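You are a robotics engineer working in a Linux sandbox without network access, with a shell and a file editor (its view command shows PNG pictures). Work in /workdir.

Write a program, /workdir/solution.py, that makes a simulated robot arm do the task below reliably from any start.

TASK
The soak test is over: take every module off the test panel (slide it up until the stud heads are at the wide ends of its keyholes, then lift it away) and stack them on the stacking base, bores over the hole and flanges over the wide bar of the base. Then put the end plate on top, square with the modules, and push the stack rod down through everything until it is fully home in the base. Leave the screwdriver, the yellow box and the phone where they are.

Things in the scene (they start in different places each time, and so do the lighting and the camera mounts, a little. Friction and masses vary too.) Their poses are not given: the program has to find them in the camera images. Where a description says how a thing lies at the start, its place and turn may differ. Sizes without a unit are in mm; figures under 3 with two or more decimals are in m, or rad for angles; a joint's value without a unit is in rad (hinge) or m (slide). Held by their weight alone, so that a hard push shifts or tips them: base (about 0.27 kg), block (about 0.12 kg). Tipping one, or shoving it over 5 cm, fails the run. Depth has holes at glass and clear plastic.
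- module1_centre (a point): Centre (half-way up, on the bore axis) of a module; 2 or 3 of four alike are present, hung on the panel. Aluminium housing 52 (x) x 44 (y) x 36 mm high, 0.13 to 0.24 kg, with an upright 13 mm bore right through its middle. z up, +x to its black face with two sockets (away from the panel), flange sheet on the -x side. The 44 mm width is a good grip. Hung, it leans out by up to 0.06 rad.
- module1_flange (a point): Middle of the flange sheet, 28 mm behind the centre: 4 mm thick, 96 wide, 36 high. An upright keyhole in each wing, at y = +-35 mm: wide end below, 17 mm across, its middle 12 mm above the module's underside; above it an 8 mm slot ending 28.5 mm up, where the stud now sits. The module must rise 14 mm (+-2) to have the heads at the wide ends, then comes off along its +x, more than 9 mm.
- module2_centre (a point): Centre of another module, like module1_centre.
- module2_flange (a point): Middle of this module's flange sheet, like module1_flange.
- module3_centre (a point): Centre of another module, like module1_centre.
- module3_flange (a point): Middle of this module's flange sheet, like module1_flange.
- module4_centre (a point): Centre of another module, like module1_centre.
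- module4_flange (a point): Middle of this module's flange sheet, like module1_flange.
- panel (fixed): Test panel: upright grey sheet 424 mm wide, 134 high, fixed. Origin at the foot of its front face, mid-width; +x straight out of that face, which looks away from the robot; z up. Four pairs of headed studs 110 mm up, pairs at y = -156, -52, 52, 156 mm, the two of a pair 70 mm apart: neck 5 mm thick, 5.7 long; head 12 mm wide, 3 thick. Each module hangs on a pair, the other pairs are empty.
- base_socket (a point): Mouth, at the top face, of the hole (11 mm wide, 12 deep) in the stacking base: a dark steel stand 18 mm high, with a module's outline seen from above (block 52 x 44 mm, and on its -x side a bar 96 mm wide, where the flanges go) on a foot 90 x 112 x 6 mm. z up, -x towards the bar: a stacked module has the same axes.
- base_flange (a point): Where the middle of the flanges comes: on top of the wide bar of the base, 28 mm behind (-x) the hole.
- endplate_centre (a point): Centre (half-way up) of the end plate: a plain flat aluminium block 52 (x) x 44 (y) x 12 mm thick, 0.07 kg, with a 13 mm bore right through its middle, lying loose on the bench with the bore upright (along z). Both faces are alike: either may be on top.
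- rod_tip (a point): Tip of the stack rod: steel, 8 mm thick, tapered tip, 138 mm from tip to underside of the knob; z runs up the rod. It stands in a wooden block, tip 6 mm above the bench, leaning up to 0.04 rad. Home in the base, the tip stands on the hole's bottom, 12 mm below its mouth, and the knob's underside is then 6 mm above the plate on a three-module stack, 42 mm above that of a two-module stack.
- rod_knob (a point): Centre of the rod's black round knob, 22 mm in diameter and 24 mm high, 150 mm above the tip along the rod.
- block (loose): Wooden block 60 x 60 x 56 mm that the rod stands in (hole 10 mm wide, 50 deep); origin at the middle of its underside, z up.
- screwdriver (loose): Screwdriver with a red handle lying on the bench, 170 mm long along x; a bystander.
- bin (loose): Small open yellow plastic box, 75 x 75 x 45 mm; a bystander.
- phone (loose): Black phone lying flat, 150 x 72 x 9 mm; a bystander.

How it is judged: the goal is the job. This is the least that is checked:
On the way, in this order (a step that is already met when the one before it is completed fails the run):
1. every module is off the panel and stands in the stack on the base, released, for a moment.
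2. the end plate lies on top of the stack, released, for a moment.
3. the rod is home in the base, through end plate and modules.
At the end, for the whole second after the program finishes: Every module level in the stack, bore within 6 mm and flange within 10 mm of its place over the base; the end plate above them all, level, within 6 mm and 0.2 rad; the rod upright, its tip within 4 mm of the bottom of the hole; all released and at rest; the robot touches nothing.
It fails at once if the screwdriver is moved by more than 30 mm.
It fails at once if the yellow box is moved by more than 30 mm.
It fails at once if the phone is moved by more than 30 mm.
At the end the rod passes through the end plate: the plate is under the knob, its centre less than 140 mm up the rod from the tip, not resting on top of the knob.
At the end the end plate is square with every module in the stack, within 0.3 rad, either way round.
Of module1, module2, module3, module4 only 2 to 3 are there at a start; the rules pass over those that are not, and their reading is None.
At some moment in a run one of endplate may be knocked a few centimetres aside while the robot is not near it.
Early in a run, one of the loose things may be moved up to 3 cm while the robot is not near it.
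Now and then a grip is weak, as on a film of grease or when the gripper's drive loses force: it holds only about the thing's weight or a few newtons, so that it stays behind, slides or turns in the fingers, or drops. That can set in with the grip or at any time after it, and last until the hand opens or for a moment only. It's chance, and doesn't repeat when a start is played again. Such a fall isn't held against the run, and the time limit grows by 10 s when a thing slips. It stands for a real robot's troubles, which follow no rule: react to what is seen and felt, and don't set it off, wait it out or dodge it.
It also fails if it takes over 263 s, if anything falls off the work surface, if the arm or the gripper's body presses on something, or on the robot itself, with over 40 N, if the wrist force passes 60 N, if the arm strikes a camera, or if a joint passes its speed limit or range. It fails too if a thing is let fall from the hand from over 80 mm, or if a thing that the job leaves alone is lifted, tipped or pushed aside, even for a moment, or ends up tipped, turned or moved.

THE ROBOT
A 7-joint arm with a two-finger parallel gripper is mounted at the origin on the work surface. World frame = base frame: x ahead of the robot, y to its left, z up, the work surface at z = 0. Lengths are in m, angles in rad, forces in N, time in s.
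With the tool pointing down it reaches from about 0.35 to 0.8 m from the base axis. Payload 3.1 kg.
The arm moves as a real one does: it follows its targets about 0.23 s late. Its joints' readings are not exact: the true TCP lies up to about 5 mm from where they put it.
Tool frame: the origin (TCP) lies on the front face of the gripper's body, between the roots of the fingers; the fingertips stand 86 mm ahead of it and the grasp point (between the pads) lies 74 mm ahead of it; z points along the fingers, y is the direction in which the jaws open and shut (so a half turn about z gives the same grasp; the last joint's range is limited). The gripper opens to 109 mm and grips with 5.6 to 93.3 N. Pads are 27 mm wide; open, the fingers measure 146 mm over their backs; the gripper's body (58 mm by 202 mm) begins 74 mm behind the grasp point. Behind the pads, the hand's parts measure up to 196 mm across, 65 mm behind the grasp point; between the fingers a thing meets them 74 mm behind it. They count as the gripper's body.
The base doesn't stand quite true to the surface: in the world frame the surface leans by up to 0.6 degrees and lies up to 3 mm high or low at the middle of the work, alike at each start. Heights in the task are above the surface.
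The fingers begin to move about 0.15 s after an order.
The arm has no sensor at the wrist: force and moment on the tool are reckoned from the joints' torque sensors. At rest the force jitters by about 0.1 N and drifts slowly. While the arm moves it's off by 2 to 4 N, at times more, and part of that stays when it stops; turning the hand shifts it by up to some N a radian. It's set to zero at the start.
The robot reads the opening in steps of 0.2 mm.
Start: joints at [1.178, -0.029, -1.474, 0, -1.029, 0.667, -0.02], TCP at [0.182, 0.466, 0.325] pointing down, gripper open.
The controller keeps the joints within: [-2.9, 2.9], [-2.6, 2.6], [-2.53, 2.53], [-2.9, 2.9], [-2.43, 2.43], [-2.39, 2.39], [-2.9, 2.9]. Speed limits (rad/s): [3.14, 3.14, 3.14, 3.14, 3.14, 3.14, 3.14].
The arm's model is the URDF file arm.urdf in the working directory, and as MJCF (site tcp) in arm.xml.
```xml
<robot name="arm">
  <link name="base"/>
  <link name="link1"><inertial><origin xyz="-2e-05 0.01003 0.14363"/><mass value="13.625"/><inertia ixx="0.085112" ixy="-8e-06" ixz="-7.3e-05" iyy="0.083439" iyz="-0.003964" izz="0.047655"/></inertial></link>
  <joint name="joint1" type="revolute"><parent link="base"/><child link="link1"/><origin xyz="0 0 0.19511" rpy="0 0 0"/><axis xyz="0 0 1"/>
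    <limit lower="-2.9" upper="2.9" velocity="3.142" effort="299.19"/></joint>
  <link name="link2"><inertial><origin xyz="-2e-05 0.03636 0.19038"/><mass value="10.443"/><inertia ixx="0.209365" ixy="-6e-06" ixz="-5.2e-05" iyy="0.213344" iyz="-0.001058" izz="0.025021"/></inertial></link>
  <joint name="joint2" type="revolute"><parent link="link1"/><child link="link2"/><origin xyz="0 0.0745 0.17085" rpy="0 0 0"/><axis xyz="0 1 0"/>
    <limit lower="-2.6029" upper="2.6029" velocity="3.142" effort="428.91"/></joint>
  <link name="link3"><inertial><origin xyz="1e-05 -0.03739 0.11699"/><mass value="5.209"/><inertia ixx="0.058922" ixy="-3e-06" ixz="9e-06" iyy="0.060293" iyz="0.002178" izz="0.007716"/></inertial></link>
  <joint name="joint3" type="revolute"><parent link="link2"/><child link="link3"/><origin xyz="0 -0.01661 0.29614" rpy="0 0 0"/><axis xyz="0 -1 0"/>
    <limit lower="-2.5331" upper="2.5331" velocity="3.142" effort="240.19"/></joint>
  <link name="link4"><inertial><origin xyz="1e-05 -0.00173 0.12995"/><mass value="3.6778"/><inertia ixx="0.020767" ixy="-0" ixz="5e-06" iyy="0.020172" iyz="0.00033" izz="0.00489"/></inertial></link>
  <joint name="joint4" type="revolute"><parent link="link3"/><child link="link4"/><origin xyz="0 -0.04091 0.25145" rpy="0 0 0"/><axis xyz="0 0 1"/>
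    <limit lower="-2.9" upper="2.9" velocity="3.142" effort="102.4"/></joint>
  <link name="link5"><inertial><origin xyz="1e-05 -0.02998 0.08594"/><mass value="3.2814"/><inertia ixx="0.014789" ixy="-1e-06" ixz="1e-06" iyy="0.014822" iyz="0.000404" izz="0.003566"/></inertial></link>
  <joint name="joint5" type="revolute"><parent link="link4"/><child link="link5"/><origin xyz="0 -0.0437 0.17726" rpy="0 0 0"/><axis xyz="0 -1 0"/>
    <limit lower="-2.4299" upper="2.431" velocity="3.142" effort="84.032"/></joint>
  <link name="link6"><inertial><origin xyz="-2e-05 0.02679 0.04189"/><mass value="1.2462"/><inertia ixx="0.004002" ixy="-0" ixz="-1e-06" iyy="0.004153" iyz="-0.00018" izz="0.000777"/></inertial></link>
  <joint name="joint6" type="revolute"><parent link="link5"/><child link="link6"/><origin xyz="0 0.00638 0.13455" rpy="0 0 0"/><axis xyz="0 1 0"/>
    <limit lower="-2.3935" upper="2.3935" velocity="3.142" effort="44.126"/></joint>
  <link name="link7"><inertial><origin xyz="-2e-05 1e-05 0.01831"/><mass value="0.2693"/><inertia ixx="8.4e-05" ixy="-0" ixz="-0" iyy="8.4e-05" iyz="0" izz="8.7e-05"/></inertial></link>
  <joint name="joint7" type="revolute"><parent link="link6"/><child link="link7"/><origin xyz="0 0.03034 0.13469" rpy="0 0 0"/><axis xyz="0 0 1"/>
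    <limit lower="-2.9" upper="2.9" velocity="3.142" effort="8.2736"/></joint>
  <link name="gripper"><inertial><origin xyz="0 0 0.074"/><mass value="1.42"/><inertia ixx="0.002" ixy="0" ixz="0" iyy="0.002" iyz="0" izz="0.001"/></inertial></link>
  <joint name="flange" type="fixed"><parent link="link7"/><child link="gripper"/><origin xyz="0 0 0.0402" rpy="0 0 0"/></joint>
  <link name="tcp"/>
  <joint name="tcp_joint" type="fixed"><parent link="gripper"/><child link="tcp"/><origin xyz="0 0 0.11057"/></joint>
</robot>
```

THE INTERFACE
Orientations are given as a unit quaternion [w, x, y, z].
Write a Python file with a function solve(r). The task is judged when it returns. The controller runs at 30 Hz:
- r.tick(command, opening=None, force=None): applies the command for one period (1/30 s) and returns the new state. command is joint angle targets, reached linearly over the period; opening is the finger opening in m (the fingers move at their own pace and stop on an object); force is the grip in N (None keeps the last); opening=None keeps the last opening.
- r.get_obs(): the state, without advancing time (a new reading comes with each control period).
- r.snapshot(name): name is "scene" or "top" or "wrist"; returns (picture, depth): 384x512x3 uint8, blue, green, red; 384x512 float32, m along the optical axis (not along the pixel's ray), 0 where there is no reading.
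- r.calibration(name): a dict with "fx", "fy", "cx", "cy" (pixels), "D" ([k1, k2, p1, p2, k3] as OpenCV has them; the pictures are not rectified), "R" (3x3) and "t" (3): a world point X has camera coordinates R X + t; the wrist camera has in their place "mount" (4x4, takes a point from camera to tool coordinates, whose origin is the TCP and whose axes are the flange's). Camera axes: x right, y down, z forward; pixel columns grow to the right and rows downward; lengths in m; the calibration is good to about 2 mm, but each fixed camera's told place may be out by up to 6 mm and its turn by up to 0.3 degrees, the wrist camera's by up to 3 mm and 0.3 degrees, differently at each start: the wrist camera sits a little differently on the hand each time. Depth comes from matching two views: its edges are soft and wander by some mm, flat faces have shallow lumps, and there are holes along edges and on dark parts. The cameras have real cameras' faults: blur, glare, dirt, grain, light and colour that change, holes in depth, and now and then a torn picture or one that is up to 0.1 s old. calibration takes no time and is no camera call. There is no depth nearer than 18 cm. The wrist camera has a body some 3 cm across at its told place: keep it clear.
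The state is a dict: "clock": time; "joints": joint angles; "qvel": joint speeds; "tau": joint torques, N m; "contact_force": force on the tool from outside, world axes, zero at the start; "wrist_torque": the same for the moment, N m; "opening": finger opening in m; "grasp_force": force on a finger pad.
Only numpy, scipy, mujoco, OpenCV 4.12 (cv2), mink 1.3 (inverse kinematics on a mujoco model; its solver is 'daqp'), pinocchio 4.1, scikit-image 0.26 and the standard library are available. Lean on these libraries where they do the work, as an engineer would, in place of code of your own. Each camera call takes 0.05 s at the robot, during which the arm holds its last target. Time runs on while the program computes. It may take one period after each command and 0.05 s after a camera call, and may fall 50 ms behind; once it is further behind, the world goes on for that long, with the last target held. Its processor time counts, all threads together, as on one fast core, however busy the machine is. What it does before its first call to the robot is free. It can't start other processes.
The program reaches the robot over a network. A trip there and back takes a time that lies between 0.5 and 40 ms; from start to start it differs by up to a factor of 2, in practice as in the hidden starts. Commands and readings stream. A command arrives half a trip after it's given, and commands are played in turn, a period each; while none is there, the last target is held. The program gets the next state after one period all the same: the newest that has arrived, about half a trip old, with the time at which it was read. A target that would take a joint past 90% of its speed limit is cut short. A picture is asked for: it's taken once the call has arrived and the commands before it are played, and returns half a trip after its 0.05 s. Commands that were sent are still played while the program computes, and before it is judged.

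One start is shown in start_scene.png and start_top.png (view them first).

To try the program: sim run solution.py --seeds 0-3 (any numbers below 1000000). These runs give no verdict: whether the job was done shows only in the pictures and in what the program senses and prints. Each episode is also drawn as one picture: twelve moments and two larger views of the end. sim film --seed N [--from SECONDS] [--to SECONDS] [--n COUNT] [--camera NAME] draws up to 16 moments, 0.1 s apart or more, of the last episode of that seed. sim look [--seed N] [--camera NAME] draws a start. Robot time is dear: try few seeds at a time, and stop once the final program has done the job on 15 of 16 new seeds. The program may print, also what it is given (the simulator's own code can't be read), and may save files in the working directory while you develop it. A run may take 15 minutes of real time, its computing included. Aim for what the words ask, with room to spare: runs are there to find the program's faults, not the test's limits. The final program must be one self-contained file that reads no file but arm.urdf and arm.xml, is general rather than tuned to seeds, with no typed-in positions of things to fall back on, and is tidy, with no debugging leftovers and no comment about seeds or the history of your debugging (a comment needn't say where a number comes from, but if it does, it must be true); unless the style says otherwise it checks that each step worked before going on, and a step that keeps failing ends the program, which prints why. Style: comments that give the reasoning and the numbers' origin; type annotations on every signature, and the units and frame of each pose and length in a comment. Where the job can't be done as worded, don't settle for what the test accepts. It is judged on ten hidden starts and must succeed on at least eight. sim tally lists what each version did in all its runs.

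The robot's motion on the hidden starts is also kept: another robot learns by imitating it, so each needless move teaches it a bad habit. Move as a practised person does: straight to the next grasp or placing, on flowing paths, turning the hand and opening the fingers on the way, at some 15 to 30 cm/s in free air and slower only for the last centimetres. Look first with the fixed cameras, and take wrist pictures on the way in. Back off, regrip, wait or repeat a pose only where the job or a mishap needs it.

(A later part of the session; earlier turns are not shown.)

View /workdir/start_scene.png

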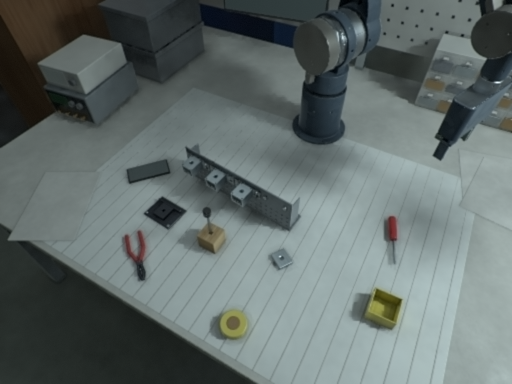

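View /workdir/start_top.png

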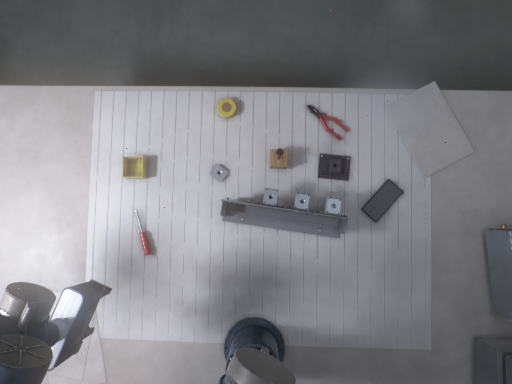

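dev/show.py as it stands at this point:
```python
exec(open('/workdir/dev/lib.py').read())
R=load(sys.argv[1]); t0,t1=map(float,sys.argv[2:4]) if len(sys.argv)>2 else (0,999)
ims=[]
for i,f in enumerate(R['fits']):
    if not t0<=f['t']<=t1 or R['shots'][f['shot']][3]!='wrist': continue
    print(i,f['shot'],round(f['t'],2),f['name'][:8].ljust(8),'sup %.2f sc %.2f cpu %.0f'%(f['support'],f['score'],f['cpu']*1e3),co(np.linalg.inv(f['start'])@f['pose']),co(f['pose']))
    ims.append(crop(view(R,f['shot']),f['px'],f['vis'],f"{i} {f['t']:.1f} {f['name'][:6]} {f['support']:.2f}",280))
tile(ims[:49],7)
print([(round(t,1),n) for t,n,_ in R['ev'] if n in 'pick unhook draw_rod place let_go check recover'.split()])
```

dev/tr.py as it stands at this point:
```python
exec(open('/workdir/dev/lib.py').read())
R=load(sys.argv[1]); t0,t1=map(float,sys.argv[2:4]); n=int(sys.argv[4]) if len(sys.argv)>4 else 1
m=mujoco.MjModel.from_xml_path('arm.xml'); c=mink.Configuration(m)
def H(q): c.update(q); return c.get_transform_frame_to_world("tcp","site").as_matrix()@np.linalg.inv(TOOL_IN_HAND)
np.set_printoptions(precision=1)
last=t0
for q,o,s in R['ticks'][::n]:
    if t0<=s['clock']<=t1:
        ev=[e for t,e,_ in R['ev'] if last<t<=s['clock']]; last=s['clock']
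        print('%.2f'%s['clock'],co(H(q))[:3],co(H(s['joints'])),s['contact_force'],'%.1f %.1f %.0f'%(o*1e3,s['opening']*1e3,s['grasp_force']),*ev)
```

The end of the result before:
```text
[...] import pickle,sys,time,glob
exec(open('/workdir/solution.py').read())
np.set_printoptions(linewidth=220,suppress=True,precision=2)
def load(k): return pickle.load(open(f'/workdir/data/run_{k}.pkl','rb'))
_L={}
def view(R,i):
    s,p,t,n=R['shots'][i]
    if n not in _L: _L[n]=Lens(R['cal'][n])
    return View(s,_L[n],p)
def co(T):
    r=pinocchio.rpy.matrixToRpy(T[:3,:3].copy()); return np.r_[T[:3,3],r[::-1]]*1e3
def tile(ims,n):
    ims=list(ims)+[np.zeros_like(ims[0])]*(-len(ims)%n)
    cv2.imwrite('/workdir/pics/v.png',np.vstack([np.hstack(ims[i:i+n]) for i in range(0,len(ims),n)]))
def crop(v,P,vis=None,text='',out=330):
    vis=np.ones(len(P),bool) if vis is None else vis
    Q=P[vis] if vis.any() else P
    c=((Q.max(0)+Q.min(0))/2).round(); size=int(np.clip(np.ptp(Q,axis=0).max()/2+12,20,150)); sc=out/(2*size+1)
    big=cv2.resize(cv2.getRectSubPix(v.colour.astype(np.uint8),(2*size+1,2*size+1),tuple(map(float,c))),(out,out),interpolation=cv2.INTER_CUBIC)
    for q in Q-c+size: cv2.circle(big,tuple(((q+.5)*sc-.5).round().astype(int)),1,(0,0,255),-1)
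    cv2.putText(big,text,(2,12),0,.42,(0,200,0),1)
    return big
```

```bash
cd /workdir && python3 dev/show.py 10 15 30; python3 dev/tr.py 10 19.5 23 2
```

View /workdir/pics/film_42_1.png

View /workdir/pics/film_42_2.png

```text
30 18 15.33 base_edg sup 0.82 sc 0.78 cpu 18 [ 0.13  0.1   0.   -0.45  0.    0.  ] [579.36 277.83  20.57 167.17   3.44  11.25]
31 18 15.37 edges_th sup 0.77 sc 0.70 cpu 20 [ 0.78  0.28  0.    0.87  0.   -0.  ] [580.3  277.58  74.57 168.26   3.43  11.26]
32 19 16.79 edges_th sup 0.68 sc 0.58 cpu 20 [-7.51  1.35  0.   33.95  0.    0.  ] [ 577.53   54.28    6.83 2547.43   -9.5   -13.39]
33 20 17.31 edges_th sup 0.61 sc 0.59 cpu 17 [ 0.99  1.21 -0.    6.45  0.   -0.  ] [ 576.03   53.83    1.3  2554.01   -9.6   -13.36]
34 20 17.34 edges_th sup 0.62 sc 0.59 cpu 13 [0.94 1.29 0.   7.08 0.   0.  ] [ 576.03   53.83    1.3  2554.57   -9.59  -13.37]
35 20 17.38 edges_th sup 0.41 sc 0.45 cpu 17 [5.29 2.29 0.   8.72 0.   0.  ] [  576.46    48.71     1.21 -2156.3     13.38    -9.57]
36 21 18.46 edges_th sup 0.70 sc 0.60 cpu 21 [0.36 0.81 0.   0.   0.   0.  ] [ 580.11   51.4    15.67 -578.65  610.88   15.42]
37 22 20.05 edges_th sup 0.38 sc 0.54 cpu 20 [ 1.45 -0.49 -0.    0.    0.   -0.  ] [584.51 276.31 153.15 164.08 603.86  17.  ]
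38 22 20.08 edges_th sup 0.54 sc 0.56 cpu 19 [-0.53  0.02 -3.55  0.   54.48  0.  ] [580.82 276.28 151.36 165.25 658.33  17.69]
39 22 20.12 edges_th sup 0.57 sc 0.54 cpu 15 [-1.23  0.02  0.76  0.   63.87  0.  ] [582.69 276.51 155.3  165.46 667.72  17.82]
40 22 20.15 edges_th sup 0.56 sc 0.53 cpu 19 [-1.64  0.01  5.43  0.   73.18  0.  ] [584.98 276.8  159.38 165.67 677.03  17.95]
41 22 20.18 edges_th sup 0.58 sc 0.52 cpu 20 [   0.53   -0.11    0.64    0.   -147.98    0.  ] [584.07 276.6  154.2  161.28 455.9   15.58]
42 22 20.22 edges_th sup 0.57 sc 0.51 cpu 15 [  -1.35   -0.1     5.53    0.   -141.28   -0.  ] [585.3  276.73 159.29 161.4  462.6   15.64]
43 22 20.25 edges_th sup 0.54 sc 0.49 cpu 18 [  -4.08    0.04    7.84    0.   -120.71   -0.  ] [584.35 276.68 162.75 161.76 483.16  15.8 ]
44 22 20.28 edges_th sup 0.53 sc 0.54 cpu 16 [  1.89  -0.17   2.2    0.   159.37   0.  ] [586.06 276.85 154.71 167.81 763.2   19.36]
45 22 20.32 edges_th sup 0.52 sc 0.47 cpu 17 [ 2.55 -0.17  3.28  0.    6.29 -0.  ] [587.2  277.03 155.23 164.21 610.15  17.07]
46 22 20.35 edges_th sup 0.92 sc 0.85 cpu 15 [   0.37    0.04   -2.24    0.   -320.63   -0.  ] [582.29 276.52 151.92 158.5  283.27  14.57]
47 22 20.38 base_edg sup 0.82 sc 0.80 cpu 26 [ 0.74  0.11  0.   -2.55  0.    0.  ] [580.06 278.06  20.1  164.68   3.49  16.25]
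[(0.0, 'pick'), (3.9, 'lift'), (5.0, 'place'), (7.0, 'let_go'), (7.6, 'seated'), (7.7, 'pick'), (10.7, 'lift'), (11.8, 'place'), (14.7, 'let_go'), (15.2, 'seated'), (15.4, 'pick'), (18.5, 'lift'), (18.5, 'place'), (21.4, 'place'), (21.4, 'place'), (21.5, 'place'), (21.5, 'place'), (22.9, 'place')]
19.52 [583.4 232.8 149.5] [ 585.   181.2  133.4 -141.8  600.9   18.4] [-4.  -2.3 -0.2] 0.0 43.8 25
19.59 [583.7 249.2 154.8] [585.3 197.1 139.7 -89.  600.8  18.2] [-4.  -1.3  0.1] 0.0 43.8 25
19.66 [584.  265.5 160. ] [585.4 213.4 145.  -34.9 601.8  17.6] [-4.5 -0.4  0.3] 0.0 43.8 25
19.73 [584.2 279.1 163.2] [585.7 229.8 150.4  19.5 602.3  17.2] [-4.3 -0.6 -0.8] 0.0 43.8 25
19.79 [584.3 283.6 160.2] [586.6 246.3 155.6  72.7 601.2  17.1] [-2.8 -1.1  0.5] 0.0 43.8 25
19.86 [584.2 280.3 152. ] [586.5 261.8 158.4 119.6 599.5  17.5] [-1.9  0.3  1.2] 0.0 43.8 25
19.93 [584.1 276.8 143.5] [584.6 273.  156.8 152.7 601.2  17.5] [-2.5  2.   1.1] 0.0 43.8 25
20.05 [584.1 276.5 137.4] [582.1 278.2 148.2 173.  607.7  15.2] [-3.5  0.7 -0.5] 0.0 43.8 25 see_load
20.12 [584.  276.5 132.8] [583.1 276.2 146.2 172.2 607.6  13.8] [-2.9 -0.3 -0. ] 0.0 43.8 25
20.18 [584.  276.5 131.2] [584.5 275.5 144.7 172.  603.7  13.8] [-2.7 -0.6  1.1] 0.0 43.8 25
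20.25 [584.  276.5 132. ] [585.5 276.  141.6 173.1 600.2  14.9] [-2.8 -0.2  0.8] 0.0 43.8 25
20.32 [584.1 276.5 133.2] [585.2 276.  137.9 173.3 601.6  14.8] [-2.8  0.1 -0.4] 0.0 43.8 25
20.38 [584.1 276.5 133.5] [584.4 275.5 135.2 172.9 604.8  14.1] [-2.3  0.2 -0.5] 0.0 43.8 25 see_load end see_base see_base end
20.45 [584.1 276.5 133.6] [584.3 275.4 134.1 172.9 605.5  13.7] [-2.4  0.2 -0.7] 0.0 43.8 25
20.52 [584.7 276.5 134.8] [584.5 275.5 134.2 173.3 605.2  13.8] [-3.1  0.3 -1. ] 0.0 43.8 25
20.58 [570.3 269.6 136.2] [585.3 275.5 137.  173.7 608.8  13.2] [-2.7 -0.6 -0.9] 0.0 43.8 25
20.65 [557.3 263.5 137.7] [584.9 275.3 140.2 175.7 622.6  14.6] [-0.2 -0.3  2.2] 0.0 43.8 25
20.72 [543.7 257.2 140.3] [578.5 273.3 138.8 178.9 657.   15. ] [-0.4  0.3  2.3] 0.0 43.8 25
20.78 [530.4 251.1 143.4] [567.6 269.  135.7 181.5 707.2  14. ] [-1.2 -0.3 -0. ] 0.0 43.8 25
20.85 [517.  245.2 147.1] [555.7 263.7 134.9 183.9 761.5  13.4] [-1.1  0.  -1.6] 0.0 43.8 25
20.92 [503.7 239.6 151.2] [543.8 258.2 136.9 186.9 816.2  13.9] [-1.5  0.3 -1.1] 0.0 43.8 25
20.98 [492.5 234.9 154.1] [532.  253.  140.  190.4 871.5  15.7] [0.6 1.  0.1] 0.0 43.8 25
21.05 [486.  232.1 153.7] [519.8 247.6 143.5 194.1 930.6  17.6] [0.  0.2 0.1] 0.0 43.8 25
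21.12 [483.9 231.2 150.5] [508.7 242.5 146.  198.  986.3  19.3] [-0.2 -0.2 -0.1] 0.0 43.8 25
21.18 [483.7 231.1 146.9] [ 500.   238.4  146.8  201.7 1031.6   20.7] [ 1.3 -0.3 -1.1] 0.0 43.8 25
21.25 [483.5 231.2 144. ] [ 493.8  235.6  146.8  207.5 1065.1   23.8] [8.5 2.6 4.2] 0.0 43.8 25
21.32 [483.4 231.3 141.5] [ 489.6  233.4  148.8  212.8 1088.7   25.7] [ 9.2  2.8 11.4] 0.0 43.8 25
21.38 [483.3 231.4 138.9] [ 488.4  232.8  149.2  213.4 1096.4   25.7] [15.4  6.2 16.1] 0.0 43.8 29
21.45 [488.1 232.7 149. ] [ 488.2  232.8  149.   216.  1098.    28.4] [28.1 11.1 24.8] 0.0 43.8 32 place place
21.52 [488.  232.7 148.9] [ 488.2  232.7  148.9  217.6 1098.6   30.1] [33.  12.3 27.8] 0.0 43.8 34 place place
21.58 [488.  232.7 149.1] [ 488.3  232.8  149.   216.4 1097.9   28.9] [22.3  8.1 18.8] 0.0 43.8 32
21.65 [488.  232.7 151.6] [ 488.4  232.9  149.1  215.6 1096.9   28.2] [13.2  5.3 11. ] 0.0 43.8 29
21.72 [488.  232.7 157.7] [ 488.5  232.9  149.2  214.5 1096.2   27.3] [10.4  3.3  6.5] 0.0 43.8 28
21.78 [485.6 230.9 164.4] [ 488.6  233.   149.5  213.8 1095.3   26.8] [ 4.8  1.6 -1.1] 0.0 43.8 27
21.85 [485.7 229.8 167.2] [ 487.8  232.7  151.6  215.4 1098.5   27.7] [ 1.3  1.8 -2.1] 0.0 43.8 25
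21.92 [484.7 228.  167.5] [ 486.7  232.1  156.   219.5 1102.5   29.8] [-0.4  1.3 -1.3] 0.0 43.8 25
21.98 [483.7 226.5 167.7] [ 487.   231.   161.   220.  1100.9   27.6] [-0.7  0.9 -1.2] 0.0 43.8 25
22.05 [483.1 226.4 168.4] [ 487.2  229.4  165.2  219.8 1100.4   24. ] [ 0.5  0.6 -0.3] 0.0 43.8 25
22.12 [482.7 227.  169.3] [ 486.4  228.2  167.1  220.3 1104.7   20.7] [ 0.6  1.  -0.5] 0.0 43.8 25
22.18 [482.4 227.9 170.3] [ 484.9  227.7  167.1  221.2 1111.1   18.7] [ 0.6  1.3 -0.8] 0.0 43.8 25
22.25 [482.3 229.  171.1] [ 483.6  227.5  167.   221.4 1117.    17.6] [ 0.8  1.1 -1.1] 0.0 43.8 25
22.32 [482.2 229.9 170.1] [ 482.9  227.5  167.5  218.7 1120.2   15.7] [ 0.9  0.5 -1.1] 0.0 43.8 25
22.38 [482.3 230.2 166.4] [ 482.7  228.2  168.7  218.9 1120.8   18.1] [ 0.8  0.2 -0.5] 0.0 43.8 25
22.45 [482.3 230.3 161.2] [ 482.5  229.2  169.3  219.9 1120.5   20.7] [ 0.5  0.5 -0.4] 0.0 43.8 25
22.52 [482.3 230.5 155.9] [ 482.5  229.9  168.6  220.4 1119.9   22.9] [0.3 0.4 0.4] 0.0 43.8 25
22.58 [482.1 230.7 151.1] [ 482.8  230.3  166.2  219.7 1118.1   24.2] [0.3 0.7 1.4] 0.0 43.8 25
22.65 [482.  230.8 147.4] [ 482.7  230.6  162.   218.7 1118.3   24.8] [-0.   1.   1.2] 0.0 43.8 25
22.72 [481.9 230.9 144.7] [ 482.1  230.7  156.9  216.8 1120.7   24.3] [0.2 1.4 0.3] 0.0 43.8 25
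22.78 [481.8 231.  142.4] [ 481.2  230.4  153.4  221.4 1125.9   29.1] [11.4  4.8 13.7] 0.0 43.8 25
22.85 [481.7 231.1 140. ] [ 481.6  230.2  152.6  222.7 1124.8   31.2] [ 9.5  1.1 23.3] 0.0 43.8 25
22.92 [481.6 231.2 137.6] [ 482.4  230.4  151.6  221.8 1121.2   31.6] [12.3  1.  33.7] 0.0 43.8 25 place
```

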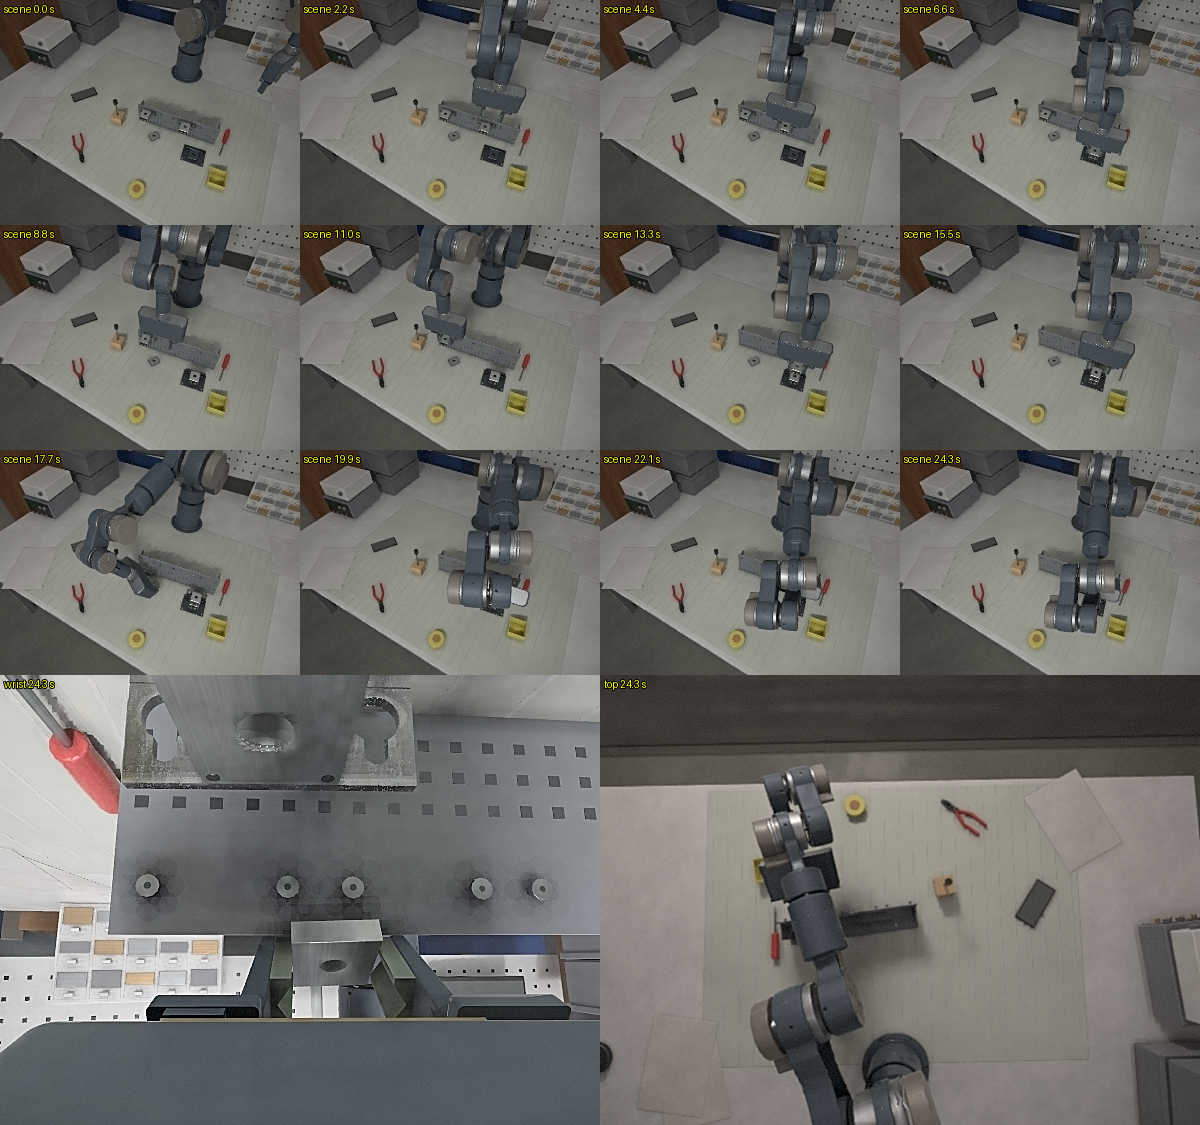

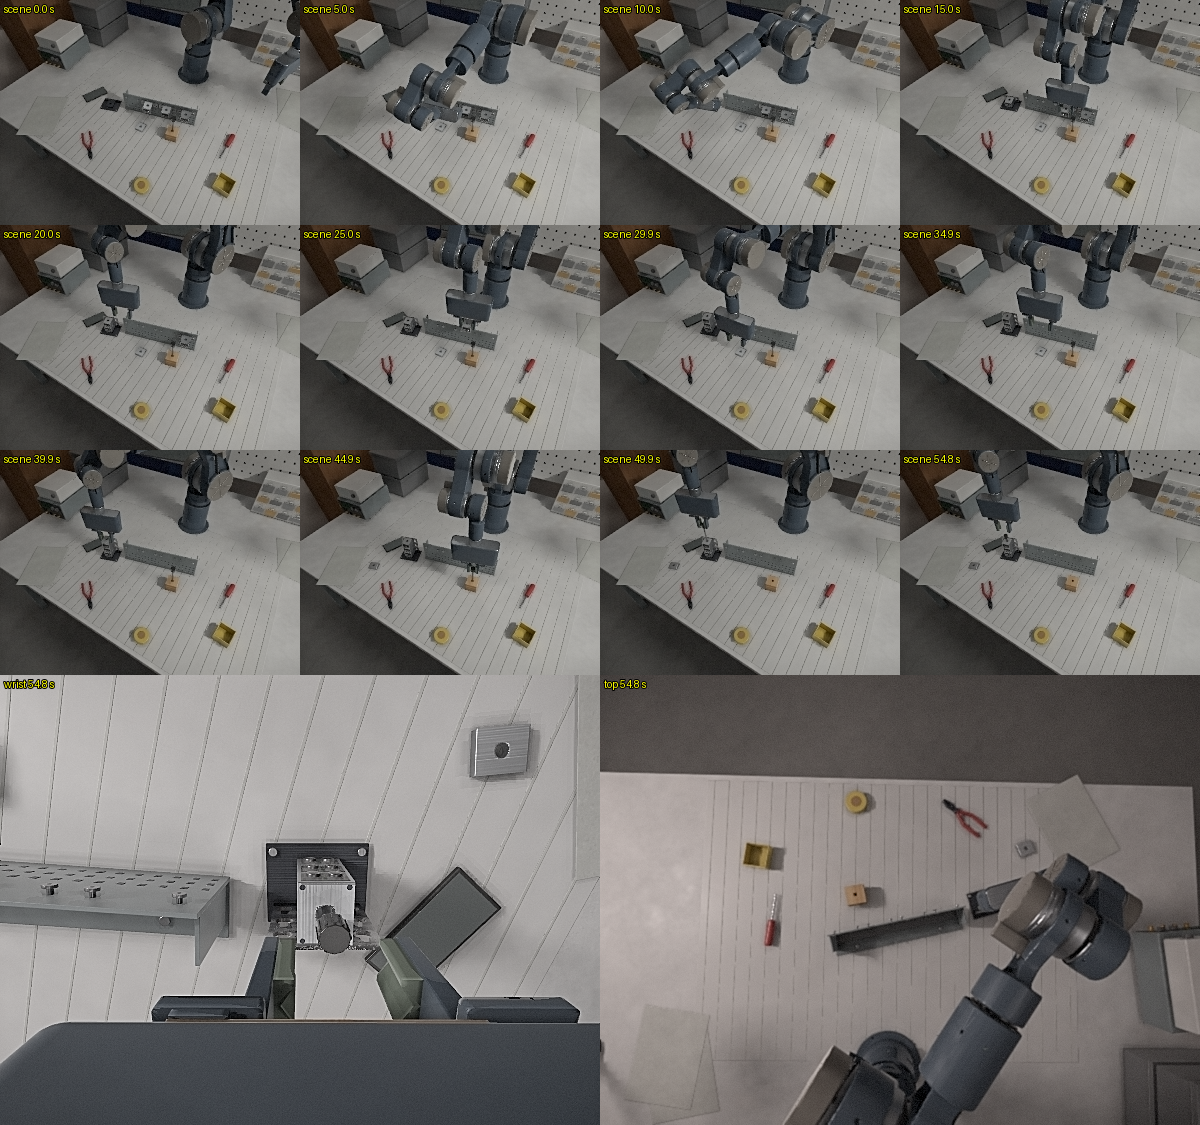

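```bash
cd /workdir && python3 dev/show.py 11 28 60 | tail -40; sim film --seed 2 --from 41 --to 46 --n 16
```

```text
66 30 34.07 plate_ed sup 0.55 sc 0.60 cpu 20 [-2.02  0.4   0.2  75.01 -1.45 -3.12] [  580.4    -63.09     4.76 -3119.06    -5.36    -0.14]
67 30 34.07 plate_ed sup 0.55 sc 0.60 cpu 20 [ 2.04 -0.44  0.23 73.06  0.66  4.03] [580.42 -63.13   4.79  20.58   4.57   1.04]
68 30 34.07 plate_ed sup 0.53 sc 0.59 cpu 16 [  2.15   0.95  -0.21 -79.74  -1.29   4.  ] [ 580.47  -63.14    4.77   16.94    5.88 3137.65]
69 30 34.07 plate_ed sup 0.55 sc 0.59 cpu 20 [ -2.04  -0.95  -0.16 -81.8   -0.92  -4.89] [  580.35   -63.13     4.72 -3122.58    -3.69 -3138.56]
70 30 34.07 plate_ed sup 0.54 sc 0.60 cpu 20 [-2.12  0.92  0.18 82.84 -1.53 -4.39] [  580.44   -63.11     4.74 -3121.56    -6.14     3.54]
71 30 34.07 plate_ed sup 0.54 sc 0.59 cpu 20 [ 2.12 -0.94  0.19 80.96  0.83  2.88] [580.43 -63.13   4.75  18.16   5.43  -5.06]
72 30 34.07 plate_ed sup 0.54 sc 0.59 cpu 20 [  2.03   0.94  -0.22 -78.93  -0.84   4.38] [ 580.44  -63.14    4.78   19.15    6.74 3137.49]
73 30 34.07 plate_ed sup 0.57 sc 0.59 cpu 20 [ -1.99  -0.95  -0.22 -77.78  -0.69  -5.25] [  580.4    -63.15     4.79 -3123.58    -5.2  -3138.36]
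74 30 34.07 plate_ed sup 0.53 sc 0.60 cpu 19 [-2.02  0.89  0.19 79.83 -1.38 -4.4 ] [  580.43   -63.1      4.75 -3121.54    -7.29     4.08]
75 30 34.07 plate_ed sup 0.55 sc 0.59 cpu 20 [ 1.97 -0.97  0.19 78.72 -0.62  3.93] [580.38 -63.17   4.76  18.96   5.29  -4.55]
76 30 34.07 plate_ed sup 0.54 sc 0.59 cpu 20 [  2.03   0.94  -0.22 -78.93  -0.84   4.38] [ 580.44  -63.14    4.78   19.15    6.74 3137.49]
77 30 34.07 plate_ed sup 0.57 sc 0.59 cpu 16 [ -1.99  -0.95  -0.22 -77.78  -0.69  -5.25] [  580.4    -63.15     4.79 -3123.58    -5.2  -3138.36]
78 30 34.07 plate_ed sup 0.53 sc 0.60 cpu 20 [-2.02  0.89  0.19 79.83 -1.38 -4.4 ] [  580.43   -63.1      4.75 -3121.54    -7.29     4.08]
79 30 34.07 plate_ed sup 0.55 sc 0.59 cpu 16 [ 1.97 -0.97  0.19 78.72 -0.62  3.93] [580.38 -63.17   4.76  18.96   5.29  -4.55]
80 30 34.07 plate_ed sup 0.61 sc 0.63 cpu 16 [-2.48 -1.67  0.4   2.3  -5.64 -4.28] [  580.47   -62.71     4.99 -3083.26    -8.2     -7.98]
81 30 34.07 plate_ed sup 0.62 sc 0.63 cpu 19 [2.45 1.6  0.4  0.56 3.97 4.14] [580.44 -62.78   4.99  56.58   6.54   7.84]
82 30 34.07 plate_ed sup 0.62 sc 0.63 cpu 20 [ 2.5  -1.74 -0.41 -2.25 -7.88  3.2 ] [  580.48   -62.64     5.      58.28    10.44 -3134.69]
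83 30 34.07 plate_ed sup 0.63 sc 0.63 cpu 21 [-2.49  1.69 -0.42 -1.42  6.34 -4.04] [  580.48   -62.69     5.01 -3084.15    -8.9   3133.85]
84 31 35.65 edges_th sup 0.90 sc 0.68 cpu 14 [ 2.03  0.89 -0.   -4.49  0.    0.  ] [  578.5    -63.72     5.02 -3087.74    -1.99    -8.82]
85 32 36.21 edges_th sup 0.78 sc 0.64 cpu 19 [0.12 0.23 0.   2.75 0.   0.  ] [  578.39   -63.95     4.66 -3084.97    -1.86    -8.77]
86 33 37.12 edges_th sup 0.68 sc 0.56 cpu 15 [-0.24  0.17  0.    0.    0.    0.  ] [578.41 -63.91  13.51  56.59   1.33   8.67]
87 34 38.98 edges_th sup 0.57 sc 0.58 cpu 21 [-0.14  0.33  0.    0.    0.    0.  ] [ 537.62 -317.25  186.48  293.48   -6.23    5.24]
88 34 39.01 base_edg sup 0.97 sc 0.81 cpu 30 [ 0.43 -0.15 -0.    0.4   0.    0.  ] [ 536.67 -318.13   14.86  305.22   -2.42    9.09]
89 35 39.47 edges_th sup 0.52 sc 0.61 cpu 14 [-0.02  0.45  0.    0.    0.    0.  ] [ 537.61 -318.39  157.59  306.     -3.69    8.94]
90 35 39.5 base_edg sup 0.96 sc 0.82 cpu 18 [-0.06  0.03  0.   -0.21  0.    0.  ] [ 536.61 -318.11   14.55  304.98   -2.34    9.1 ]
91 36 40.92 base_edg sup 0.94 sc 0.81 cpu 23 [-0.    0.08  0.    0.04 -0.    0.  ] [ 536.59 -318.04   14.85  305.     -2.42    9.28]
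92 36 40.95 edges_th sup 0.56 sc 0.64 cpu 20 [-0.22 -0.42  0.   20.64  0.    0.  ] [  537.47  -319.28   128.84 -2815.82     2.61    -9.23]
93 36 40.98 edges_th sup 0.53 sc 0.63 cpu 19 [ 1.65 -0.88  0.   22.16 -0.   -0.  ] [  537.54  -319.35   128.84 -2814.29     2.63    -9.22]
94 36 41.02 edges_th sup 0.33 sc 0.39 cpu 19 [ 2.45 -2.09  0.    4.94 -0.   -0.  ] [  538.12  -322.65   128.81 -1260.68     9.27     2.47]
95 37 43.17 block_ed sup 0.80 sc 0.62 cpu 13 [  2.18  -2.08  -0.   216.47   0.    -0.  ] [546.18 113.92  56.41 216.48   1.25   8.56]
96 37 43.2 edges_th sup 0.80 sc 0.66 cpu 17 [ 0.    0.    0.    0.   28.28 20.25] [546.1  114.12  31.41 305.25  28.76  28.89]
97 38 43.69 block_ed sup 0.86 sc 0.63 cpu 15 [0.02 0.06 0.   6.19 0.   0.  ] [546.18 113.98  56.44 222.68   0.65   8.75]
98 38 43.73 edges_th sup 0.77 sc 0.68 cpu 13 [ 0.    0.    0.    0.   28.54 21.66] [546.12 114.19  31.45 305.25  28.47  30.44]
99 39 44.91 edges_th sup 0.65 sc 0.54 cpu 11 [-0.13  0.14  0.    0.    0.   -0.  ] [551.31 111.66 157.86 304.9   26.75  30.22]
100 40 47.67 edges_th sup 0.72 sc 0.59 cpu 13 [ 0.04 -0.23  0.    0.    0.   -0.  ] [ 536.86 -317.83  331.02  300.9    -2.3     9.28]
101 40 47.7 base_edg sup 0.97 sc 0.80 cpu 22 [ 0.2  -0.03  0.   -1.31  0.    0.  ] [ 536.79 -318.01   14.11  303.66   -2.73    9.6 ]
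102 41 48.18 edges_th sup 0.78 sc 0.61 cpu 15 [ 0.07 -0.17  0.    0.    0.    0.  ] [ 538.16 -320.29  304.46  305.28   -6.54    5.76]
103 41 48.22 base_edg sup 0.97 sc 0.79 cpu 19 [ 0.02 -0.45  0.    0.08 -0.    0.  ] [ 536.94 -318.43   13.58  303.71   -3.64    8.55]
104 42 53.0 base_edg sup 0.98 sc 0.82 cpu 23 [-0.09  0.5   0.   -0.29  0.    0.  ] [ 536.7  -317.98   14.79  303.4    -2.57    9.14]
[(0.0, 'pick'), (5.5, 'lift'), (6.6, 'place'), (9.7, 'let_go'), (10.2, 'seated'), (10.4, 'pick'), (13.9, 'lift'), (15.0, 'place'), (18.5, 'let_go'), (19.1, 'seated'), (19.2, 'pick'), (22.9, 'lift'), (24.1, 'place'), (27.9, 'let_go'), (28.5, 'seated'), (28.6, 'pick'), (31.7, 'lift'), (31.7, 'place'), (32.1, 'let_go'), (32.9, 'search'), (34.1, 'pick'), (37.1, 'lift'), (37.1, 'place'), (40.2, 'let_go'), (40.8, 'seated'), (41.0, 'pick'), (44.9, 'lift'), (45.5, 'place'), (52.3, 'let_go'), (52.9, 'seated')]
picture: /workdir/pics/part_2_2.png
```

View /workdir/pics/part_2_2.png

```bash
cd /workdir && python3 dev/tr.py 11 39.8 42.5 2;  python3 dev/tr.py 11 31 33 1
```

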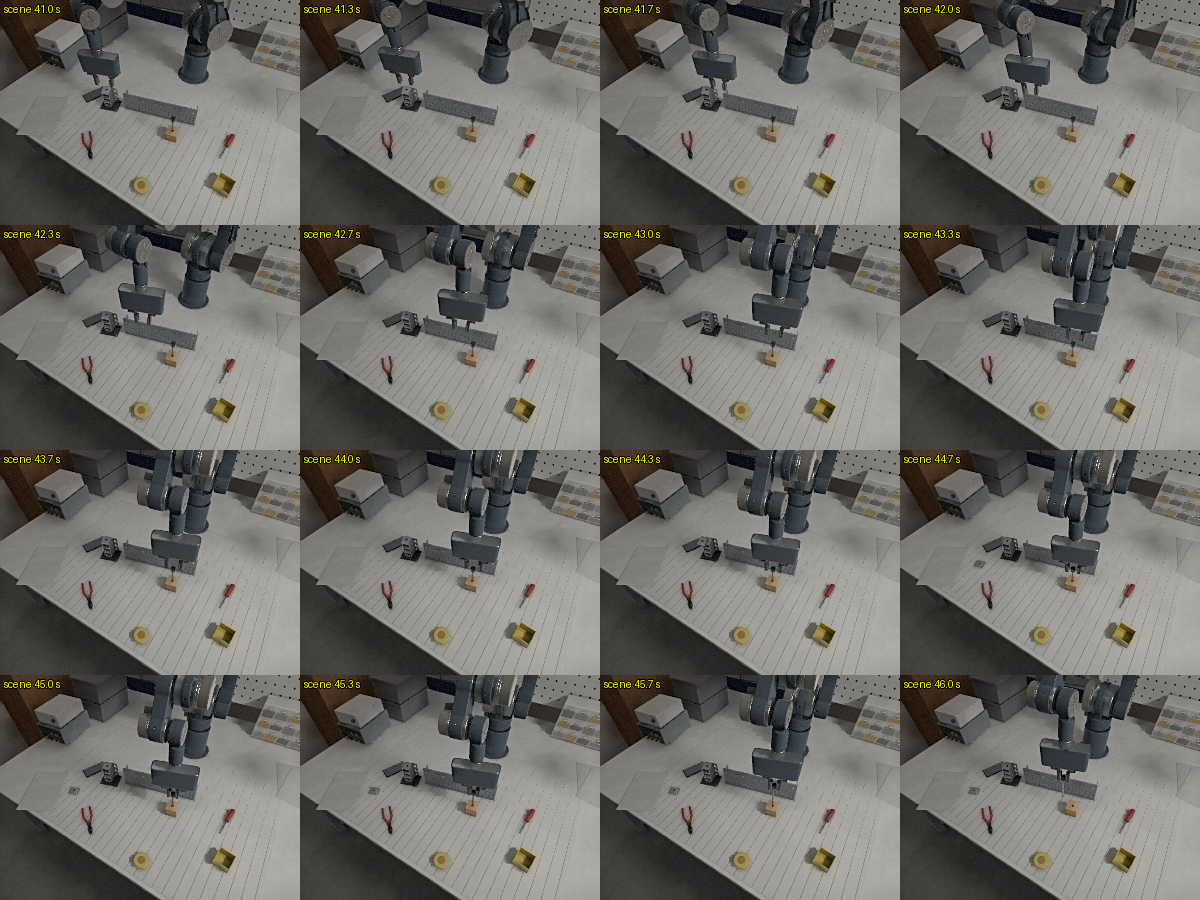

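```text
39.80 [ 537.2 -319.3  138.9] [ 537.1 -319.2  142.7  305.2   -2.7    9.5] [-2.1 -2.2 -0.9] 0.0 43.8 25
39.87 [ 537.2 -319.3  138.3] [ 537.  -319.2  141.1  305.2   -2.5    9.7] [-2.  -1.8 -1.5] 0.0 43.8 25
39.93 [ 537.2 -319.3  137.5] [ 537.3 -319.3  140.2  305.2   -3.1    9.1] [-2.2 -1.7 -1.2] 0.0 43.8 25
40.00 [ 537.2 -319.3  136.7] [ 537.6 -319.5  139.6  305.1   -3.6    8.4] [-2.1 -2.  -0.9] 0.0 43.8 25
40.07 [ 537.2 -319.3  135.9] [ 537.7 -319.6  138.9  305.1   -3.8    8.1] [-2.3 -2.  -0.8] 0.0 43.8 25
40.13 [ 537.2 -319.3  135.1] [ 537.7 -319.5  138.1  305.2   -3.8    8.2] [-2.1 -2.1 -1. ] 0.0 43.8 25
40.20 [ 537.2 -319.2  134.3] [ 537.7 -319.7  137.6  305.1   -3.8    7.9] [-2.4 -2.  -0.1] 0.0 43.8 25
40.27 [ 537.9 -319.8  137.5] [ 537.9 -319.9  137.5  305.1   -4.2    7.3] [-2.7 -2.   6.5] 68.0 43.8 25 feel_down end place end let_go
40.33 [ 537.9 -319.8  137.5] [ 538.  -319.9  137.5  305.2   -4.2    7.2] [-3.3 -1.8  9. ] 68.0 43.8 25
40.40 [ 537.9 -319.8  137.5] [ 538.  -320.   137.5  305.1   -4.4    6.9] [-2.  -2.2  0.8] 68.0 44.6 0
40.47 [ 537.9 -319.8  137.5] [ 537.7 -319.7  136.2  305.2   -3.8    7.8] [-1.8 -2.4 -0.9] 68.0 53.4 0
40.53 [ 537.9 -319.8  139.4] [ 537.2 -319.5  136.   305.1   -2.9    8.7] [-2.6 -2.1 -1.2] 68.0 63.7 0
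40.60 [ 537.9 -319.9  147.4] [ 538.  -319.9  136.9  305.2   -4.3    7. ] [-2.1 -2.2 -0.4] 68.0 67.0 0
40.67 [ 537.8 -320.   160.5] [ 537.4 -319.5  137.3  305.1   -3.     8.8] [-1.4 -2.5 -1.8] 68.0 67.7 0
40.73 [ 537.8 -320.1  173.8] [ 535.5 -318.4  140.5  305.1    0.8   13.4] [-2.6 -1.9 -3.7] 68.0 67.9 0
40.80 [ 537.8 -320.2  185. ] [ 535.8 -318.6  148.9  305.2    0.5   12.9] [-2.5 -0.8 -3.2] 68.0 67.9 0
40.92 [ 537.8 -320.3  195.5] [ 539.1 -320.9  170.1  305.2   -6.1    5. ] [-1.6 -0.8 -1. ] 68.0 68.1 0 let_go end seated see_base see_base end see_resting
40.98 [ 537.8 -320.4  201.8] [ 540.  -321.6  180.2  305.2   -8.3    2.3] [-0.6 -1.4 -0.5] 68.0 68.1 0
41.05 [ 537.8 -320.4  201.6] [ 539.3 -321.2  187.3  305.2   -7.     3.9] [-1.  -1.6 -1.3] 46.0 68.1 0 see_resting end seated end pick choose choose end
41.12 [ 537.8 -317.4  199. ] [ 538.6 -320.8  192.6  305.3   -5.7    5.3] [-1.1 -2.3 -0.6] 46.0 68.1 0
41.18 [ 538.  -304.9  198.9] [ 538.  -320.4  195.7  304.4   -5.2    6. ] [-1.  -2.4 -0.1] 46.0 67.2 0
41.25 [ 538.3 -284.3  200.7] [ 537.2 -318.9  196.6  301.    -4.2    6.2] [-1.4 -4.3 -0.7] 46.0 58.5 0
41.32 [ 538.6 -263.5  202.5] [ 536.7 -312.   197.   298.8   -2.6    7.4] [-1.5 -5.4 -0.6] 46.0 49.4 0
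41.38 [ 538.8 -246.   204.1] [ 536.6 -298.5  197.9  299.7   -1.2    9.4] [-1.9 -3.9 -1.2] 46.0 46.9 0
41.45 [ 539.1 -228.9  205.6] [ 537.6 -282.4  200.1  302.    -1.7    9.2] [-1.7 -2.7 -1. ] 46.0 46.2 0
41.52 [ 539.3 -211.8  207.1] [ 538.9 -266.1  202.9  303.3   -3.1    7.5] [-0.8 -3.4 -0.5] 46.0 46.0 0
41.58 [ 539.5 -194.8  208.6] [ 539.7 -249.5  205.   303.5   -3.9    6.6] [-0.5 -2.4 -0.9] 46.0 46.0 0
41.65 [ 539.8 -177.7  210.1] [ 539.9 -232.5  206.6  303.3   -3.9    6.7] [-1.5 -2.4 -0.8] 46.0 46.0 0
41.72 [ 540.  -160.6  211.6] [ 540.2 -215.6  208.2  303.    -3.8    6.6] [-2.1 -2.5 -0.2] 46.0 46.0 0
41.78 [ 540.3 -143.5  213.1] [ 540.5 -198.7  209.8  302.5   -4.     6.4] [-2.2 -2.8 -0.7] 46.0 46.0 0
41.85 [ 540.5 -126.4  214.6] [ 540.7 -181.7  211.4  301.9   -4.2    6.2] [-2.  -2.7 -1. ] 46.0 46.0 0
41.92 [ 540.8 -109.3  216.1] [ 541.  -164.7  212.9  301.5   -4.4    6.1] [-2.3 -1.9 -0.2] 46.0 46.0 0
41.98 [541.  -92.3 217.6] [ 541.2 -147.7  214.5  300.8   -4.5    6. ] [-2.8 -1.9 -0.9] 46.0 46.0 0
42.05 [541.2 -75.2 219.2] [ 541.5 -130.7  216.1  300.3   -4.7    6. ] [-1.8 -1.7  0.1] 46.0 46.0 0
42.12 [541.5 -58.1 220.7] [ 541.7 -113.6  217.6  299.7   -4.8    5.9] [-2.2 -2.1  0.4] 46.0 46.0 0
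42.18 [541.7 -41.  222.2] [541.9 -96.6 219.1 299.1  -4.9   5.9] [-1.6 -2.5 -0. ] 46.0 46.0 0
42.25 [541.9 -23.9 223.7] [542.2 -79.6 220.7 298.6  -5.    5.9] [-1.9 -3.1  0.2] 46.0 46.0 0
42.32 [542.2  -6.8 225.2] [542.4 -62.5 222.2 298.   -5.1   5.9] [-2.1 -2.7  0.9] 46.0 46.0 0
42.38 [542.4  10.3 226.7] [542.6 -45.5 223.7 297.4  -5.2   5.9] [-0.8 -2.4  0.9] 46.0 46.0 0
42.45 [542.7  27.3 228.2] [543.  -28.4 225.2 296.9  -5.8   5.8] [-0.  -2.5  0.8] 46.0 46.0 0
31.02 [581.6 -63.1  15.5] [582.1 -63.5  23.9  55.    1.9   8.7] [-1.8 -2.6  0.7] 68.0 68.1 0
31.05 [581.7 -63.1  14.3] [582.  -63.4  22.6  54.4   2.1   8.7] [-1.8 -2.4  0.5] 68.0 68.1 0
31.08 [581.7 -63.2  13.4] [581.9 -63.3  21.3  53.9   2.3   8.7] [-1.7 -2.1  0.8] 68.0 68.1 0
31.12 [581.7 -63.1  12.7] [581.8 -63.2  20.   53.6   2.4   8.7] [-1.7 -2.3  0.7] 68.0 68.1 0
31.15 [581.7 -63.1  12.2] [581.8 -63.2  18.7  53.3   2.4   8.7] [-1.9 -2.   0.6] 68.0 68.1 0
31.18 [581.7 -63.1  11.8] [581.7 -63.2  17.6  53.1   2.5   8.7] [-2.1 -2.5  0.2] 68.0 68.1 0
31.22 [581.7 -63.1  11.6] [581.6 -63.2  16.4  52.9   2.6   8.7] [-2.1 -2.2  0.3] 68.0 68.1 0
31.25 [581.7 -63.1  11.5] [581.5 -63.1  15.5  52.8   2.8   8.7] [-1.9 -2.3  0.2] 68.0 68.1 0
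31.28 [581.7 -63.1  11.4] [581.5 -63.1  14.6  52.7   2.9   8.7] [-1.9 -2.   0.3] 68.0 68.1 0 feel_down end
31.32 [581.7 -63.1  11.5] [581.5 -63.1  13.9  52.6   3.    8.7] [-1.8 -2.3  0.4] 0.0 68.1 0
31.35 [581.7 -63.1  11.7] [581.5 -63.1  13.4  52.5   3.    8.7] [-1.7 -2.2  0.1] 0.0 68.1 0
31.38 [581.7 -63.1  11.8] [581.5 -63.1  13.   52.5   2.9   8.7] [-1.6 -2.2  0.4] 0.0 68.1 0
31.42 [581.7 -63.1  11.9] [581.6 -63.1  12.7  52.5   2.7   8.7] [-1.8 -1.8  0.4] 0.0 68.1 0
31.45 [581.7 -63.1  12. ] [581.6 -63.1  12.5  52.5   2.5   8.6] [-1.8 -1.7  0.3] 0.0 67.2 0
31.48 [581.7 -63.1  12. ] [581.7 -63.1  12.4  52.4   2.4   8.6] [-1.7 -1.9  0.2] 0.0 63.7 0
31.52 [581.7 -63.1  12. ] [581.8 -63.2  12.4  52.4   2.2   8.6] [-1.5 -2.   0.3] 0.0 58.5 0
31.55 [581.7 -63.1  12. ] [581.9 -63.2  12.4  52.4   2.    8.5] [-1.8 -1.7  0.1] 0.0 52.5 0
31.58 [581.7 -63.1  12. ] [581.9 -63.2  12.3  52.4   1.9   8.5] [-1.8 -1.9  0.5] 0.0 46.0 0
31.62 [581.7 -63.1  12. ] [581.9 -63.2  12.3  52.4   1.8   8.5] [-2.  -1.8  0.3] 0.0 43.8 25
31.70 [581.7 -63.1  12. ] [581.9 -63.2  12.3  52.4   1.9   8.5] [-2.1 -1.8  1.6] 0.0 43.8 25 pick end lift lift end place
31.73 [581.7 -63.1  12. ] [581.9 -63.2  12.3  52.4   1.9   8.5] [-2.2 -1.7  1.9] 0.0 43.8 25
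31.77 [581.7 -63.1  12.2] [581.9 -63.2  12.3  52.4   1.9   8.5] [-2.2 -1.8  2.1] 0.0 43.8 25
31.80 [581.7 -63.1  13.3] [581.9 -63.2  12.3  52.4   1.9   8.5] [-2.1 -1.9  1.7] 0.0 43.9 14
31.83 [581.7 -63.1  15.4] [582.  -63.2  12.3  52.4   1.7   8.5] [-1.8 -1.9  0.9] 0.0 43.9 6
31.87 [581.7 -63.1  18.7] [582.  -63.2  12.2  52.4   1.7   8.5] [-1.6 -1.7  0.7] 0.0 43.9 4
31.90 [581.6 -63.6  23.2] [582.  -63.2  12.2  52.4   1.7   8.5] [-1.5 -1.9 -0. ] 0.0 43.9 4
31.93 [581.3 -65.1  28.7] [581.8 -63.2  12.2  52.4   1.9   8.5] [-0.9 -1.8 -0.7] 0.0 43.9 4
31.97 [580.7 -68.5  35. ] [581.1 -63.1  12.6  52.3   3.1   8.8] [-1.1 -1.7 -1.7] 0.0 43.9 4
32.00 [579.8 -73.6  41.8] [579.7 -62.9  13.8  53.    6.    9.4] [-1.8 -1.9 -2.8] 0.0 43.9 4
32.03 [578.7 -80.2  48.8] [578.5 -62.7  16.   55.2   8.8  10.2] [-2.7 -0.5 -3.3] 0.0 43.9 4
32.07 [577.4 -87.5  55.9] [577.9 -63.2  19.5  58.2   9.9  10.8] [-2.3  0.5 -3.9] 0.0 43.9 4
32.10 [576.1 -94.9  63.1] [578.  -65.   24.1  61.5   9.   10.7] [-2.5  0.4 -3.4] 0.0 34.6 0 let_go
32.13 [ 574.9 -101.6   70. ] [578.7 -68.1  29.7  65.    6.8  10.3] [-2.   0.4 -2.7] 68.0 21.2 0
32.17 [ 573.9 -107.3   76.1] [579.3 -72.3  36.   68.4   4.    9.6] [-1.6  0.4 -1.9] 68.0 10.5 0
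32.20 [ 573.1 -111.5   80.8] [579.7 -77.2  42.6  71.9   1.6   9. ] [-1.8 -0.2 -1. ] 68.0 5.2 0
32.23 [ 572.7 -114.    83.5] [579.9 -82.8  49.3  75.4  -0.5   8.1] [-1.9 -0.7 -0.1] 68.0 2.6 0
32.27 [ 572.6 -114.6   84.3] [579.6 -88.3  55.8  78.9  -2.1   7.3] [-1.5 -1.1 -0.7] 68.0 2.6 0
32.30 [ 572.7 -113.8   83.4] [579.3 -93.7  61.8  81.9  -3.3   6.5] [-1.4 -1.5 -0.3] 68.0 6.1 0
32.33 [ 573.  -112.3   81.6] [578.9 -98.5  67.1  84.4  -4.6   5.7] [-1.6 -2.5  0.2] 68.0 11.4 0
32.37 [ 573.3 -110.7   79.9] [ 578.7 -102.6   71.6   86.6   -5.9    5. ] [-1.4 -2.8  0.7] 68.0 17.3 0
32.40 [ 573.4 -109.7   78.8] [ 578.5 -105.6   75.    88.4   -6.9    4.6] [-2.1 -3.3  0.6] 68.0 23.8 0
32.43 [ 573.5 -109.4   78.5] [ 578.1 -107.5   77.1   90.    -7.2    4.6] [-2.7 -3.   1. ] 68.0 30.3 0
32.47 [ 573.5 -109.4   78.5] [ 577.3 -108.5   78.    91.7   -6.1    5.1] [-2.5 -2.6  0.7] 68.0 36.9 0
32.50 [ 573.5 -109.4   78.5] [ 576.2 -108.7   78.1   93.4   -3.8    6. ] [-2.7 -2.5 -0. ] 68.0 43.6 0
32.53 [ 573.5 -109.5   78.9] [ 574.9 -108.7   77.7   94.9   -0.9    7.1] [-3.  -2.1 -0.3] 68.0 50.2 0
32.57 [ 573.5 -109.5   80.4] [ 574.  -108.6   77.4   96.1    1.1    7.7] [-2.9 -2.  -0.5] 68.0 57.0 0
32.60 [ 573.5 -109.5   83.5] [ 573.6 -108.6   77.3   97.1    2.2    8.1] [-2.7 -2.3 -0.4] 68.0 62.5 0
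32.63 [ 573.5 -109.5   88.4] [ 573.3 -108.6   77.4   97.8    2.9    8.3] [-2.6 -2.5 -0.1] 68.0 65.3 0
32.67 [ 573.5 -109.6   94.6] [ 573.1 -108.5   77.7   98.3    3.5    8.6] [-2.2 -2.3 -0.6] 68.0 66.7 0
32.70 [ 573.5 -109.6  101.5] [ 572.4 -108.5   78.4   98.6    4.7    9. ] [-2.1 -2.2 -1.1] 68.0 67.4 0
32.73 [ 573.6 -109.7  108.4] [ 571.4 -108.3   79.7   98.7    7.     9.9] [-2.8 -2.2 -1.9] 68.0 67.7 0
32.77 [ 573.6 -109.8  114.8] [ 570.4 -108.1   82.    98.8    9.1   10.8] [-3.3 -2.  -2.4] 68.0 67.9 0
32.80 [ 573.6 -109.8  120.5] [ 570.1 -108.1   85.5   98.8    9.9   11.2] [-3.6 -1.9 -2.5] 68.0 67.9 0
32.83 [ 573.6 -109.9  126. ] [ 570.6 -108.3   90.2   98.8    9.    11. ] [-3.5 -1.7 -2.2] 68.0 67.9 0
32.87 [ 573.6 -109.9  131.4] [ 571.7 -108.7   95.8   98.7    6.6   10.2] [-3.  -1.5 -1.3] 68.0 67.9 0 let_go end search
32.90 [ 573.6 -109.9  136.5] [ 573.  -109.1  101.8   98.6    3.5    9.1] [-2.2 -1.5 -1.3] 100.0 68.1 0
32.93 [ 573.5 -109.7  140.9] [ 574.2 -109.5  108.    98.6    0.8    8.2] [-2.  -1.8 -0.5] 100.0 68.1 0
32.97 [ 573.1 -108.4  145.2] [ 575.  -109.8  114.    98.5   -1.1    7.6] [-2.3 -1.7 -0.2] 100.0 68.1 0
33.00 [ 572.2 -105.9  149.9] [ 575.3 -109.9  119.6   98.6   -2.1    7.3] [-1.8 -2.  -0. ] 100.0 68.1 0
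```

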